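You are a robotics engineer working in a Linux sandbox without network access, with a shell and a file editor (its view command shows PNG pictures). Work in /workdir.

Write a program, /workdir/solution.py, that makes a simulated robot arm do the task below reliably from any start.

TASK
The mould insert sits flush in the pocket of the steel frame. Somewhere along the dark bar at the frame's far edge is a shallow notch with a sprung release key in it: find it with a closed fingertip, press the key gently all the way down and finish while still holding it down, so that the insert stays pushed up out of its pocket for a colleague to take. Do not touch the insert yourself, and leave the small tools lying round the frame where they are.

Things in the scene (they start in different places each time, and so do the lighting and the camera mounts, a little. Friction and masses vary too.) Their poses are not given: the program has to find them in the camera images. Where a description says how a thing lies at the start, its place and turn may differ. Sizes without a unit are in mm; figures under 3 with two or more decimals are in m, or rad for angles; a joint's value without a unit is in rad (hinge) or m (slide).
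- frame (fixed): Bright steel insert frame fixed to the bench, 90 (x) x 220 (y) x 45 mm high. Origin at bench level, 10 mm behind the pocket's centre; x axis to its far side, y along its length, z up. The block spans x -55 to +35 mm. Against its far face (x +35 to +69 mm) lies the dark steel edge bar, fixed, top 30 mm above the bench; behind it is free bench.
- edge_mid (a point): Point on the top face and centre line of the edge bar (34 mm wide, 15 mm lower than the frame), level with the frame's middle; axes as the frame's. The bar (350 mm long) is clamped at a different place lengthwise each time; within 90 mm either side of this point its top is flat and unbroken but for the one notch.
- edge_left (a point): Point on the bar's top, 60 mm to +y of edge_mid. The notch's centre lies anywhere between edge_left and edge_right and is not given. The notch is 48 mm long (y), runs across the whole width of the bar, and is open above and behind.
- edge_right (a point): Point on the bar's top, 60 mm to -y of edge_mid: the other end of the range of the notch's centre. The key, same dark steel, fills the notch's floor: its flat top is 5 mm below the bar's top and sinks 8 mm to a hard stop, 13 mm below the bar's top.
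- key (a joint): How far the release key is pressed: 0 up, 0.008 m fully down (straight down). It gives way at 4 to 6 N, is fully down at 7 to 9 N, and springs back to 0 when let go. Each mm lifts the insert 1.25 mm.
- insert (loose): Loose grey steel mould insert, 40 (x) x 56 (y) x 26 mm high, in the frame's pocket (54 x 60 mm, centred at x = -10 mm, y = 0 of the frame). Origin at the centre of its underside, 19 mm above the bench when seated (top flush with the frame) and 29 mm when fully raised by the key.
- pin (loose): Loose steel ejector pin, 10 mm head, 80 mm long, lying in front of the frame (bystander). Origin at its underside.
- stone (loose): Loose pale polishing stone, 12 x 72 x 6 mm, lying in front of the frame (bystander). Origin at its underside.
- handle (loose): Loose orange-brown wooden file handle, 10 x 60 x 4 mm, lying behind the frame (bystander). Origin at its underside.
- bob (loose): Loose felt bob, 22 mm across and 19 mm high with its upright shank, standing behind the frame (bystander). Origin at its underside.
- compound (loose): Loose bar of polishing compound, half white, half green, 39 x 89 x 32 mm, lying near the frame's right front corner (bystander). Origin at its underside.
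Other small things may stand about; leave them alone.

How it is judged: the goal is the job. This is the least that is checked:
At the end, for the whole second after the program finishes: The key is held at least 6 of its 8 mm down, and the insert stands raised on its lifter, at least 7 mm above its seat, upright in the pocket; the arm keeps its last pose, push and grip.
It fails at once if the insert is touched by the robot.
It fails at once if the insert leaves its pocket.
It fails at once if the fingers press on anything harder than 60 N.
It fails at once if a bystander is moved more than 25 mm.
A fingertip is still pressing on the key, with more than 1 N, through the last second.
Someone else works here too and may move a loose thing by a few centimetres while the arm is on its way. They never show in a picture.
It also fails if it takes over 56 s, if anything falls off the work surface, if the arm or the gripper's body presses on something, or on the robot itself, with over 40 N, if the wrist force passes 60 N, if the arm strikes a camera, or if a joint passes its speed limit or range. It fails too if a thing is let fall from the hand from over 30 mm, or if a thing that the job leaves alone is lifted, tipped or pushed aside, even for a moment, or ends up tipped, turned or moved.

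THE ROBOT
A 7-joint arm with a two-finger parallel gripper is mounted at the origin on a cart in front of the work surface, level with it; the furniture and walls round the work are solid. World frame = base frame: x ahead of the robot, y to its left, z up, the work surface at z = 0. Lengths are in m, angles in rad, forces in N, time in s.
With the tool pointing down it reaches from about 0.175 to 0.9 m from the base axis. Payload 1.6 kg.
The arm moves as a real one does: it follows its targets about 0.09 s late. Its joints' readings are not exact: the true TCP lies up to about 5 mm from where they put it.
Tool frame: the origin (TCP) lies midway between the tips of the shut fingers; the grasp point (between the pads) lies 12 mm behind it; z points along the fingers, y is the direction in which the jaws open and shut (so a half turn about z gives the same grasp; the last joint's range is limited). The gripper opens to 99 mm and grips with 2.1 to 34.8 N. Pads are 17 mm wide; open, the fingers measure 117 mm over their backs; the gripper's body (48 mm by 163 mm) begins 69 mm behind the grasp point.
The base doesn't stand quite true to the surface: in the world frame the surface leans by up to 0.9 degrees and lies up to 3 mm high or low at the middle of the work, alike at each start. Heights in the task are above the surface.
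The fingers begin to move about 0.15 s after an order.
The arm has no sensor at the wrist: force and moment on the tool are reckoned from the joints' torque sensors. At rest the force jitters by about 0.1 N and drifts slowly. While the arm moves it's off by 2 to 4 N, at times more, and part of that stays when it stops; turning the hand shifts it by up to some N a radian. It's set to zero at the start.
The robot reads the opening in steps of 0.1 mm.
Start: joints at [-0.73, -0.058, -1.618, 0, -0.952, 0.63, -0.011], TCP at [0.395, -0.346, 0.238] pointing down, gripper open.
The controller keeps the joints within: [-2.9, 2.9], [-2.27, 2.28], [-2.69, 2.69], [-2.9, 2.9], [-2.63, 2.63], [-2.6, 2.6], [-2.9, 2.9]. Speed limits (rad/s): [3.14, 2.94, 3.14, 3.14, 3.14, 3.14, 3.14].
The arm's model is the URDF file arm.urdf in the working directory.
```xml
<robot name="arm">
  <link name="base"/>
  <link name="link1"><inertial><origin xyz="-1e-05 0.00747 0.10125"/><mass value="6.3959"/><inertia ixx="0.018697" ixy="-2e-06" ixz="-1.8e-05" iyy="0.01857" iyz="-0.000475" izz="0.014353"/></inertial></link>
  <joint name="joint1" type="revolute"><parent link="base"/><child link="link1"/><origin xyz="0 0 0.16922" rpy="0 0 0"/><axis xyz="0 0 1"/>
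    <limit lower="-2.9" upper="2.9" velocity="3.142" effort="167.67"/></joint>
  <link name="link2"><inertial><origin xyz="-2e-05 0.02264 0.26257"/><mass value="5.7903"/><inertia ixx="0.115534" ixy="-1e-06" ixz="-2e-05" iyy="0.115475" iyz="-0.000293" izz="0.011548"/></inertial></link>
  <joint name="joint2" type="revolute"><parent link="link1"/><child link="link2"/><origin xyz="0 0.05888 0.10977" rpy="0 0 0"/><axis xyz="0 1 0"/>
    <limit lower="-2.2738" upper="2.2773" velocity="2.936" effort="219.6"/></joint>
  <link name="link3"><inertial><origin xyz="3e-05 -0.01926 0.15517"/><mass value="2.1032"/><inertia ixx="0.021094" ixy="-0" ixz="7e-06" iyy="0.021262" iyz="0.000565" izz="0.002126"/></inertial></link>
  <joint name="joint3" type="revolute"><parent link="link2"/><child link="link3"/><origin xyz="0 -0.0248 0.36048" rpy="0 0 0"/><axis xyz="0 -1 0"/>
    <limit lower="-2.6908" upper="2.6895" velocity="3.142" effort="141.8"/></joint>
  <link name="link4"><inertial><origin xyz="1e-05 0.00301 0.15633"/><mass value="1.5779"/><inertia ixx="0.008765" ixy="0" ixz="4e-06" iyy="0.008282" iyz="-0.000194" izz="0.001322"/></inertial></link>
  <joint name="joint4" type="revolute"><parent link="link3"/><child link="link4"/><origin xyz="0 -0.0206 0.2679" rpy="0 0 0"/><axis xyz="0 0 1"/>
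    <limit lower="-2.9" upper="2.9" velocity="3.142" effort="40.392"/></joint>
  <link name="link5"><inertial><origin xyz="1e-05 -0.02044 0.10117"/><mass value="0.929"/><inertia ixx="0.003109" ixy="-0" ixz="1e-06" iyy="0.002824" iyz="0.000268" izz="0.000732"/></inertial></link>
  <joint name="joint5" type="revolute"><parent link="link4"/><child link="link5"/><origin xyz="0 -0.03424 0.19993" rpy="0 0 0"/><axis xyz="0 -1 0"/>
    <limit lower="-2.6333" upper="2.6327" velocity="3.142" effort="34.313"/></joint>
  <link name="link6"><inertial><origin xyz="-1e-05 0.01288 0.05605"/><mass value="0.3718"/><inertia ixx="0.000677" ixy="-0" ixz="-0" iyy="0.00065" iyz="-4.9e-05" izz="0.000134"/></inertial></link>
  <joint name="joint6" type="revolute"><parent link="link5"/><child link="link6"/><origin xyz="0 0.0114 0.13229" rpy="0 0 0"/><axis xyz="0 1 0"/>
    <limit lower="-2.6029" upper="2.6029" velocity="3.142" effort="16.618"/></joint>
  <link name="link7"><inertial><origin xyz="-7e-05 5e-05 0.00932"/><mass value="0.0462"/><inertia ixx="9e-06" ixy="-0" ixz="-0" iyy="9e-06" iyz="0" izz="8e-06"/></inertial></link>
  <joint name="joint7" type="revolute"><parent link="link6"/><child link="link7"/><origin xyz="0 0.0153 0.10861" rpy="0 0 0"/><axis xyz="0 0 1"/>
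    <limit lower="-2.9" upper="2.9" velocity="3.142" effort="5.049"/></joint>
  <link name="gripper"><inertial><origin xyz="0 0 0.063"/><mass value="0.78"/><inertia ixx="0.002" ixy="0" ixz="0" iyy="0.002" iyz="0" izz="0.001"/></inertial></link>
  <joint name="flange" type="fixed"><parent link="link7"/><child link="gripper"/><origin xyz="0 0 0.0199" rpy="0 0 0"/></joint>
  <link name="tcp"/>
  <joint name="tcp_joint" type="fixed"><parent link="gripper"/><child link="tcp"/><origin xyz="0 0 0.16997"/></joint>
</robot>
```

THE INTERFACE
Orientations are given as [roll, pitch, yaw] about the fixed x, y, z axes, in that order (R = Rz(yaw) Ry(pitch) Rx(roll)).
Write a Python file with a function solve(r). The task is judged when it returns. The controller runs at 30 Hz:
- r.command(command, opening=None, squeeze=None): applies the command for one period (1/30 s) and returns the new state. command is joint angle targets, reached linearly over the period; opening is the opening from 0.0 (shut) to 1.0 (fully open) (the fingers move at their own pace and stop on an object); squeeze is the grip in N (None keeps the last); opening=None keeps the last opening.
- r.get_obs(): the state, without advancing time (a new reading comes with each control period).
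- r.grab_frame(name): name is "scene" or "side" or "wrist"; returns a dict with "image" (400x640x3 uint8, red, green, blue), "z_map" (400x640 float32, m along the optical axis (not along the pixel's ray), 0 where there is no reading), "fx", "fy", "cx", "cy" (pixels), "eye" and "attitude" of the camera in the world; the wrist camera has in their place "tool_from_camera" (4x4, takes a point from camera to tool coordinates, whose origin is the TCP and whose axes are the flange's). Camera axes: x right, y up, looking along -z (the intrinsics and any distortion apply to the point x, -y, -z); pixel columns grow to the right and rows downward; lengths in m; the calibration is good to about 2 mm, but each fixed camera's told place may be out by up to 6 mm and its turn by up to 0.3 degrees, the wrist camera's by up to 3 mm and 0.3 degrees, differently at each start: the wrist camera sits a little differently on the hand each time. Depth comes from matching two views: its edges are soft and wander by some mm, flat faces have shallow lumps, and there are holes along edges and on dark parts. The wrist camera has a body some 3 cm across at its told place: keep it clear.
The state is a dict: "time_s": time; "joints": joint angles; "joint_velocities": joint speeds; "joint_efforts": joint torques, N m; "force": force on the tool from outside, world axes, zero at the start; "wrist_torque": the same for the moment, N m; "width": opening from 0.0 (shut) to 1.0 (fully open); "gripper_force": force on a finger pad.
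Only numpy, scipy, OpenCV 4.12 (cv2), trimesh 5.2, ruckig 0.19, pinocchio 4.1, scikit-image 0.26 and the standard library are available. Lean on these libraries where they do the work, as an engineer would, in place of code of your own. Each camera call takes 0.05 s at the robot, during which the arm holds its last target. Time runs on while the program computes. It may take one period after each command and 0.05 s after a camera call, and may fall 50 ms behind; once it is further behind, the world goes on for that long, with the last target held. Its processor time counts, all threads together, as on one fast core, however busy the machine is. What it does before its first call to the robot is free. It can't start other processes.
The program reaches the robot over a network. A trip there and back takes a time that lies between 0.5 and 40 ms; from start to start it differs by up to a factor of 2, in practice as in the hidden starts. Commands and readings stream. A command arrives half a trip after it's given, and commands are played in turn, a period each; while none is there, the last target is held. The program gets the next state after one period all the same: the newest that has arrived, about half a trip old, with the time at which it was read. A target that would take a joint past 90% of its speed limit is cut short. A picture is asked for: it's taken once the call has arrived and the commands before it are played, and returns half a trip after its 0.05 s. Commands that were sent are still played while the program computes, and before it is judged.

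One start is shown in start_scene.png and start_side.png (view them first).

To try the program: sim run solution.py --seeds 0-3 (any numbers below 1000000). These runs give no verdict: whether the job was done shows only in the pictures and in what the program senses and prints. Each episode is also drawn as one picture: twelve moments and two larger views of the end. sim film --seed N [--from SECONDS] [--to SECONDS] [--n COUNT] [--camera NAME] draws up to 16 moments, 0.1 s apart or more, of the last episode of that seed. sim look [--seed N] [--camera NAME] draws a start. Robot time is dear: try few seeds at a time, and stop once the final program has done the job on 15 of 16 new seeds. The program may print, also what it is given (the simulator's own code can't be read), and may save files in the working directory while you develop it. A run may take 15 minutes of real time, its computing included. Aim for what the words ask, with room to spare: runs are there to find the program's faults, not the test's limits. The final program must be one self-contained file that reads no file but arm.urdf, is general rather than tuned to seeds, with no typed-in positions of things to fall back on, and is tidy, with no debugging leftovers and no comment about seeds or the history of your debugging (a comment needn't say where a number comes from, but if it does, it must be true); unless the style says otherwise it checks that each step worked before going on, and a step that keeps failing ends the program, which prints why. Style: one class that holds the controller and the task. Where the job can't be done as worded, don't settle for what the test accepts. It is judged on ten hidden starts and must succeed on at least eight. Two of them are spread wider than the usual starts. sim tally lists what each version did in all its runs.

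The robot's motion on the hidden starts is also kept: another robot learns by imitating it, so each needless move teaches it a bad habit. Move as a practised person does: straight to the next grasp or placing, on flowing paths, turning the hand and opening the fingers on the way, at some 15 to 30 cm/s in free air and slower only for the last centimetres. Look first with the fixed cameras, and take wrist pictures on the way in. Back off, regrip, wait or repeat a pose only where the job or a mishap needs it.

View /workdir/start_scene.png

View /workdir/start_side.png

```bash
cd /workdir; ls -la; sim --help; sim run --help; sim look --help; nproc
```

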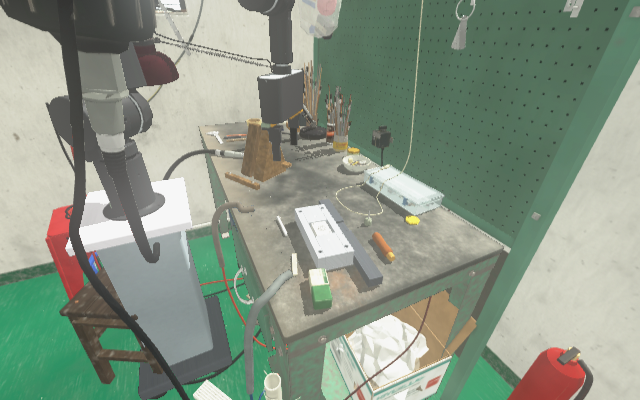

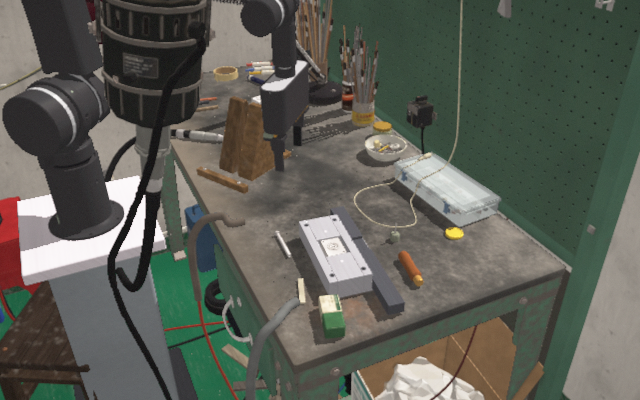

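```text
total 740
drwxr-xr-x  3 agent agent   4096 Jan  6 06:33 .
drwxr-xr-x 23 root  root    4096 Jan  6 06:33 ..
-rw-r--r--  1 agent agent   3472 Jan  1  1970 arm.urdf
drwxr-xr-x  2 agent agent   4096 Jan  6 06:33 pics
-rw-r--r--  1 agent agent 339374 Jan  1  1970 start_scene.png
-rw-r--r--  1 agent agent 397876 Jan  1  1970 start_side.png
usage: sim [-h] {run,look,film,tally} ...

positional arguments:
  {run,look,film,tally}

options:
  -h, --help            show this help message and exit
usage: sim run [-h] [--seeds SEEDS] [--film] program

positional arguments:
  program

options:
  -h, --help     show this help message and exit
  --seeds SEEDS
  --film
usage: sim look [-h] [--seed SEED] [--camera CAMERA]

options:
  -h, --help       show this help message and exit
  --seed SEED
  --camera CAMERA
4
```

```bash
cd /workdir; mkdir -p dev; cat > dev/grab.py <<'E'
import pickle, time, os, numpy as np
def solve(r):
    d={n:r.grab_frame(n) for n in ("scene","side","wrist")}
    d['obs']=r.get_obs()
    k=len([f for f in os.listdir('/workdir/dev') if f.startswith('g_')])
    pickle.dump(d,open(f'/workdir/dev/g_{k}_{os.getpid()}.pkl','wb'))
    for n in ("scene","side","wrist"):
        print(n,{k:v for k,v in d[n].items() if k not in('image','z_map')})
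    print(d['obs'])
E
sim run dev/grab.py --seeds 0-3; ls dev pics; sim look --seed 1 --camera wrist
```

```text
seed 0: ran (1.48 s)
  peaks (forces smoothed over 0.04 s; joint_speed as a share of its limit): {'wrist_N': 0.01, 'joint_speed': 0.0}
  printed:
    scene {'fx': 285.16759193560085, 'fy': 285.16759193560085, 'cx': 320.5238558993744, 'cy': 201.77719407011665, 'eye': array([ 0.18508114, -0.96147786,  0.47129583]), 'attitude': array([ 1.04465276,  0.03723982, -0.46416127])}
    side {'fx': 591.5583045610808, 'fy': 591.5583045610808, 'cx': 326.8171135970504, 'cy': 204.83060982115535, 'eye': array([ 0.02858663, -1.2898751 ,  0.77130558]), 'attitude': array([ 0.98829535,  0.02934322, -0.46805545])}
    wrist {'fx': 275.35143514168936, 'fy': 275.35143514168936, 'cx': 318.14859682161307, 'cy': 202.48616961240458, 'tool_from_camera': array([[ 5.98343937e-04, -9.65956056e-01, -2.58705508e-01,
            -7.05453839e-02],
           [-9.99999370e-01, -3.32323831e-04, -1.07200401e-03,
            -2.24678346e-02],
           [ 9.49534759e-04,  2.58705987e-01, -9.65955646e-01,
            -1.49725476e-01],
           [ 0.00000000e+00,  0.00000000e+00,  0.00000000e+00,
             1.00000000e+00]])}
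    {'time_s': 0.1833, 'joints': array([-7.30307300e-01, -5.72376442e-02, -1.61849144e+00,  5.94747478e-05,
           -9.51958491e-01,  6.29817651e-01, -1.12968136e-02]), 'joint_velocities': array([-6.50589003e-05,  2.04541887e-04, -1.86979097e-04, -5.41846504e-04,
            7.73932605e-04,  3.03882563e-04, -3.19377587e-04]), 'joint_efforts': array([-6.06393142e-02, -1.85215959e+01,  2.11050272e+01, -5.49183406e-01,
            1.43851168e+00, -1.09764622e-02,  1.98794423e-02]), 'force': array([0.04488813, 0.06943642, 0.04767164]), 'wrist_torque': array([-0.01845535,  0.01805898,  0.00022689]), 'gripper_force': 0.0, 'width': 0.9996166263115416}
seed 1: ran (1.5 s)
  peaks (forces smoothed over 0.04 s; joint_speed as a share of its limit): {'wrist_N': 0.01, 'joint_speed': 0.0}
  printed:
    scene {'fx': 285.16759193560085, 'fy': 285.16759193560085, 'cx': 320.5238558993744, 'cy': 201.77719407011665, 'eye': array([ 0.20127148, -0.94310907,  0.47395885]), 'attitude': array([ 1.0439922 ,  0.01133414, -0.47095076])}
    side {'fx': 591.5583045610808, 'fy': 591.5583045610808, 'cx': 326.8171135970504, 'cy': 204.83060982115535, 'eye': array([ 0.04633603, -1.28502291,  0.79441029]), 'attitude': array([ 0.95489339,  0.01790899, -0.45323896])}
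    wrist {'fx': 275.35143514168936, 'fy': 275.35143514168936, 'cx': 318.14859682161307, 'cy': 202.48616961240458, 'tool_from_camera': array([[ 5.98343937e-04, -9.65956056e-01, -2.58705508e-01,
            -7.05454327e-02],
           [-9.99999370e-01, -3.32323831e-04, -1.07200401e-03,
            -2.24671329e-02],
           [ 9.49534759e-04,  2.58705987e-01, -9.65955646e-01,
            -1.49723657e-01],
           [ 0.00000000e+00,  0.00000000e+00,  0.00000000e+00,
             1.00000000e+00]])}
    {'time_s': 0.1917, 'joints': array([-7.30296468e-01, -5.72340283e-02, -1.61848512e+00,  5.55697480e-05,
           -9.51945977e-01,  6.29822380e-01, -1.12993617e-02]), 'joint_velocities': array([ 5.61581284e-05,  6.09389061e-04, -8.62165556e-06,  6.00007817e-04,
           -8.97715775e-04,  5.16623974e-05,  4.87534354e-04]), 'joint_efforts': array([ 1.66459122e-02, -1.85196011e+01,  2.11398716e+01, -4.75614699e-01,
            1.48270898e+00, -1.12545547e-02, -6.36352016e-02]), 'force': array([ 0.00319869, -0.03438444, -0.13624574]), 'wrist_torque': array([-0.00015879,  0.00333582,  0.00299381]), 'gripper_force': 0.0, 'width': 0.9996166263115416}
seed 2: ran (1.48 s)
  peaks (forces smoothed over 0.04 s; joint_speed as a share of its limit): {'wrist_N': 0.01, 'joint_speed': 0.0}
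  printed:
    scene {'fx': 285.16759193560085, 'fy': 285.16759193560085, 'cx': 320.5238558993744, 'cy': 201.77719407011665, 'eye': array([ 0.1804783 , -0.96182965,  0.47991948]), 'attitude': array([ 1.03290227,  0.00462335, -0.45990818])}
    side {'fx': 591.5583045610808, 'fy': 591.5583045610808, 'cx': 326.8171135970504, 'cy': 204.83060982115535, 'eye': array([ 0.0513794 , -1.29004578,  0.7894305 ]), 'attitude': array([ 0.99578099,  0.02456488, -0.45125293])}
    wrist {'fx': 275.35143514168936, 'fy': 275.35143514168936, 'cx': 318.14859682161307, 'cy': 202.48616961240458, 'tool_from_camera': array([[ 5.98343937e-04, -9.65956056e-01, -2.58705508e-01,
            -7.05476236e-02],
           [-9.99999370e-01, -3.32323831e-04, -1.07200401e-03,
            -2.24627329e-02],
           [ 9.49534759e-04,  2.58705987e-01, -9.65955646e-01,
            -1.49719834e-01],
           [ 0.00000000e+00,  0.00000000e+00,  0.00000000e+00,
             1.00000000e+00]])}
    {'time_s': 0.1833, 'joints': array([-7.30299431e-01, -5.72418732e-02, -1.61849258e+00,  5.68522531e-05,
           -9.51960550e-01,  6.29817294e-01, -1.13078802e-02]), 'joint_velocities': array([-0.00089379,  0.00037683,  0.0005507 ,  0.00112982,  0.00066089,
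           -0.00082392,  0.0005844 ]), 'joint_efforts': array([ 4.17412010e-02, -1.84190692e+01,  2.11390726e+01, -5.29953369e-01,
            1.48811424e+00, -2.83887513e-02,  2.65712908e-03]), 'force': array([-0.11148628, -0.27881015,  0.10181055]), 'wrist_torque': array([ 0.0107716 ,  0.01677812, -0.00732242]), 'gripper_force': 0.0, 'width': 0.9996166263115416}
seed 3: ran (1.49 s)
  peaks (forces smoothed over 0.04 s; joint_speed as a share of its limit): {'wrist_N': 0.01, 'joint_speed': 0.0}
  printed:
    scene {'fx': 285.16759193560085, 'fy': 285.16759193560085, 'cx': 320.5238558993744, 'cy': 201.77719407011665, 'eye': array([ 0.19006206, -0.9501792 ,  0.48418466]), 'attitude': array([ 1.04634894, -0.01427225, -0.42930936])}
    side {'fx': 591.5583045610808, 'fy': 591.5583045610808, 'cx': 326.8171135970504, 'cy': 204.83060982115535, 'eye': array([ 0.02830872, -1.29248307,  0.78627869]), 'attitude': array([ 0.98045464, -0.01680937, -0.44063602])}
    wrist {'fx': 275.35143514168936, 'fy': 275.35143514168936, 'cx': 318.14859682161307, 'cy': 202.48616961240458, 'tool_from_camera': array([[ 5.98343937e-04, -9.65956056e-01, -2.58705508e-01,
            -7.05463801e-02],
           [-9.99999370e-01, -3.32323831e-04, -1.07200401e-03,
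            -2.24661402e-02],
           [ 9.49534759e-04,  2.58705987e-01, -9.65955646e-01,
            -1.49724575e-01],
           [ 0.00000000e+00,  0.00000000e+00,  0.00000000e+00,
             1.00000000e+00]])}
    {'time_s': 0.1833, 'joints': array([-7.30292826e-01, -5.72418223e-02, -1.61848666e+00,  6.46158599e-05,
           -9.51941850e-01,  6.29814941e-01, -1.12998200e-02]), 'joint_velocities': array([ 4.23995790e-04, -2.37820427e-04, -7.88538791e-04, -2.93813892e-04,
           -4.99716363e-05,  6.06271685e-04,  2.16540272e-04]), 'joint_efforts': array([ 4.95213973e-02, -1.85463033e+01,  2.11169725e+01, -5.06525312e-01,
            1.54357190e+00, -6.98355942e-02, -5.98182387e-04]), 'force': array([-0.04112486, -0.24500741, -0.00423271]), 'wrist_torque': array([-0.00539424, -0.00398638,  0.01135282]), 'gripper_force': 0.0, 'width': 0.9996166263115416}
4 run
dev:
g_0_939.pkl
g_1_941.pkl
g_2_944.pkl
g_3_943.pkl
grab.py

pics:
picture: /workdir/pics/look_1.png
```

```bash
cd /workdir; ls -la --time-style=full-iso dev pics; cat > dev/view.py <<'E'
import pickle,glob,numpy as np,cv2
from scipy.spatial.transform import Rotation as Rot
def cloud(f,T=None):
    z=f['z_map'];v,u=np.indices(z.shape)
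    p=np.stack([(u-f['cx'])/f['fx']*z,-(v-f['cy'])/f['fy']*z,-z],-1)
    if T is None:
        return p@Rot.from_euler('xyz',f['attitude']).as_matrix().T+f['eye']
    return p@T[:3,:3].T+T[:3,3]
if __name__=='__main__':
  rows=[]
  for fn in sorted(glob.glob('dev/g_*')):
    d=pickle.load(open(fn,'rb'));row=[]
    for n in('scene','side'):
        f=d[n];P=cloud(f);ok=f['z_map']>0
        s=(slice(170,330),slice(240,440)) if n=='scene' else (slice(185,345),slice(255,455))
        h=cv2.applyColorMap(np.clip((P[...,2]+.01)/.07*255,0,255).astype('u1'),cv2.COLORMAP_TURBO);h[~ok]=0
        row+= [cv2.resize(f['image'][s][...,::-1],None,fx=2,fy=2),cv2.resize(h[s],None,fx=2,fy=2,interpolation=0)]
        print(P[s][80,90])
    rows.append(np.hstack(row))
  cv2.imwrite('dev/v.png',np.vstack(rows))
E
python3 dev/view.py
```

View /workdir/dev/v.png

View /workdir/pics/look_1.png

```text
dev:
total 21020
drwxr-xr-x 2 agent agent    4096 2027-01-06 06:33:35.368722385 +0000 .
drwxr-xr-x 4 agent agent    4096 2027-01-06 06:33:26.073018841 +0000 ..
-rw-r--r-- 1 agent agent 5377596 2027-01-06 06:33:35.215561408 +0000 g_0_939.pkl
-rw-r--r-- 1 agent agent 5377596 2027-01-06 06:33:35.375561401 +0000 g_1_941.pkl
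-rw-r--r-- 1 agent agent 5377596 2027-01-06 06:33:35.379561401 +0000 g_2_944.pkl
-rw-r--r-- 1 agent agent 5377596 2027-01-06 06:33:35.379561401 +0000 g_3_943.pkl
-rw-r--r-- 1 agent agent     414 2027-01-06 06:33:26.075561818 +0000 grab.py

pics:
total 396
drwxr-xr-x 2 agent agent   4096 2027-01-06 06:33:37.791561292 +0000 .
drwxr-xr-x 4 agent agent   4096 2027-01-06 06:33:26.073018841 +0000 ..
-rw-r--r-- 1 agent agent 394890 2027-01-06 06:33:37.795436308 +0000 look_1.png
[ 0.47752108 -0.44236943 -0.00219408]
[ 0.47224509 -0.46328964 -0.01318876]
[ 0.43951198 -0.46769183  0.00887675]
[ 0.47082852 -0.44776987 -0.00464093]
[ 0.45313589 -0.46152854 -0.00502904]
[ 0.47789032 -0.45192704  0.03404351]
[ 0.45880895 -0.43850791  0.00636946]
[ 0.48014821 -0.45388345 -0.00077862]
```

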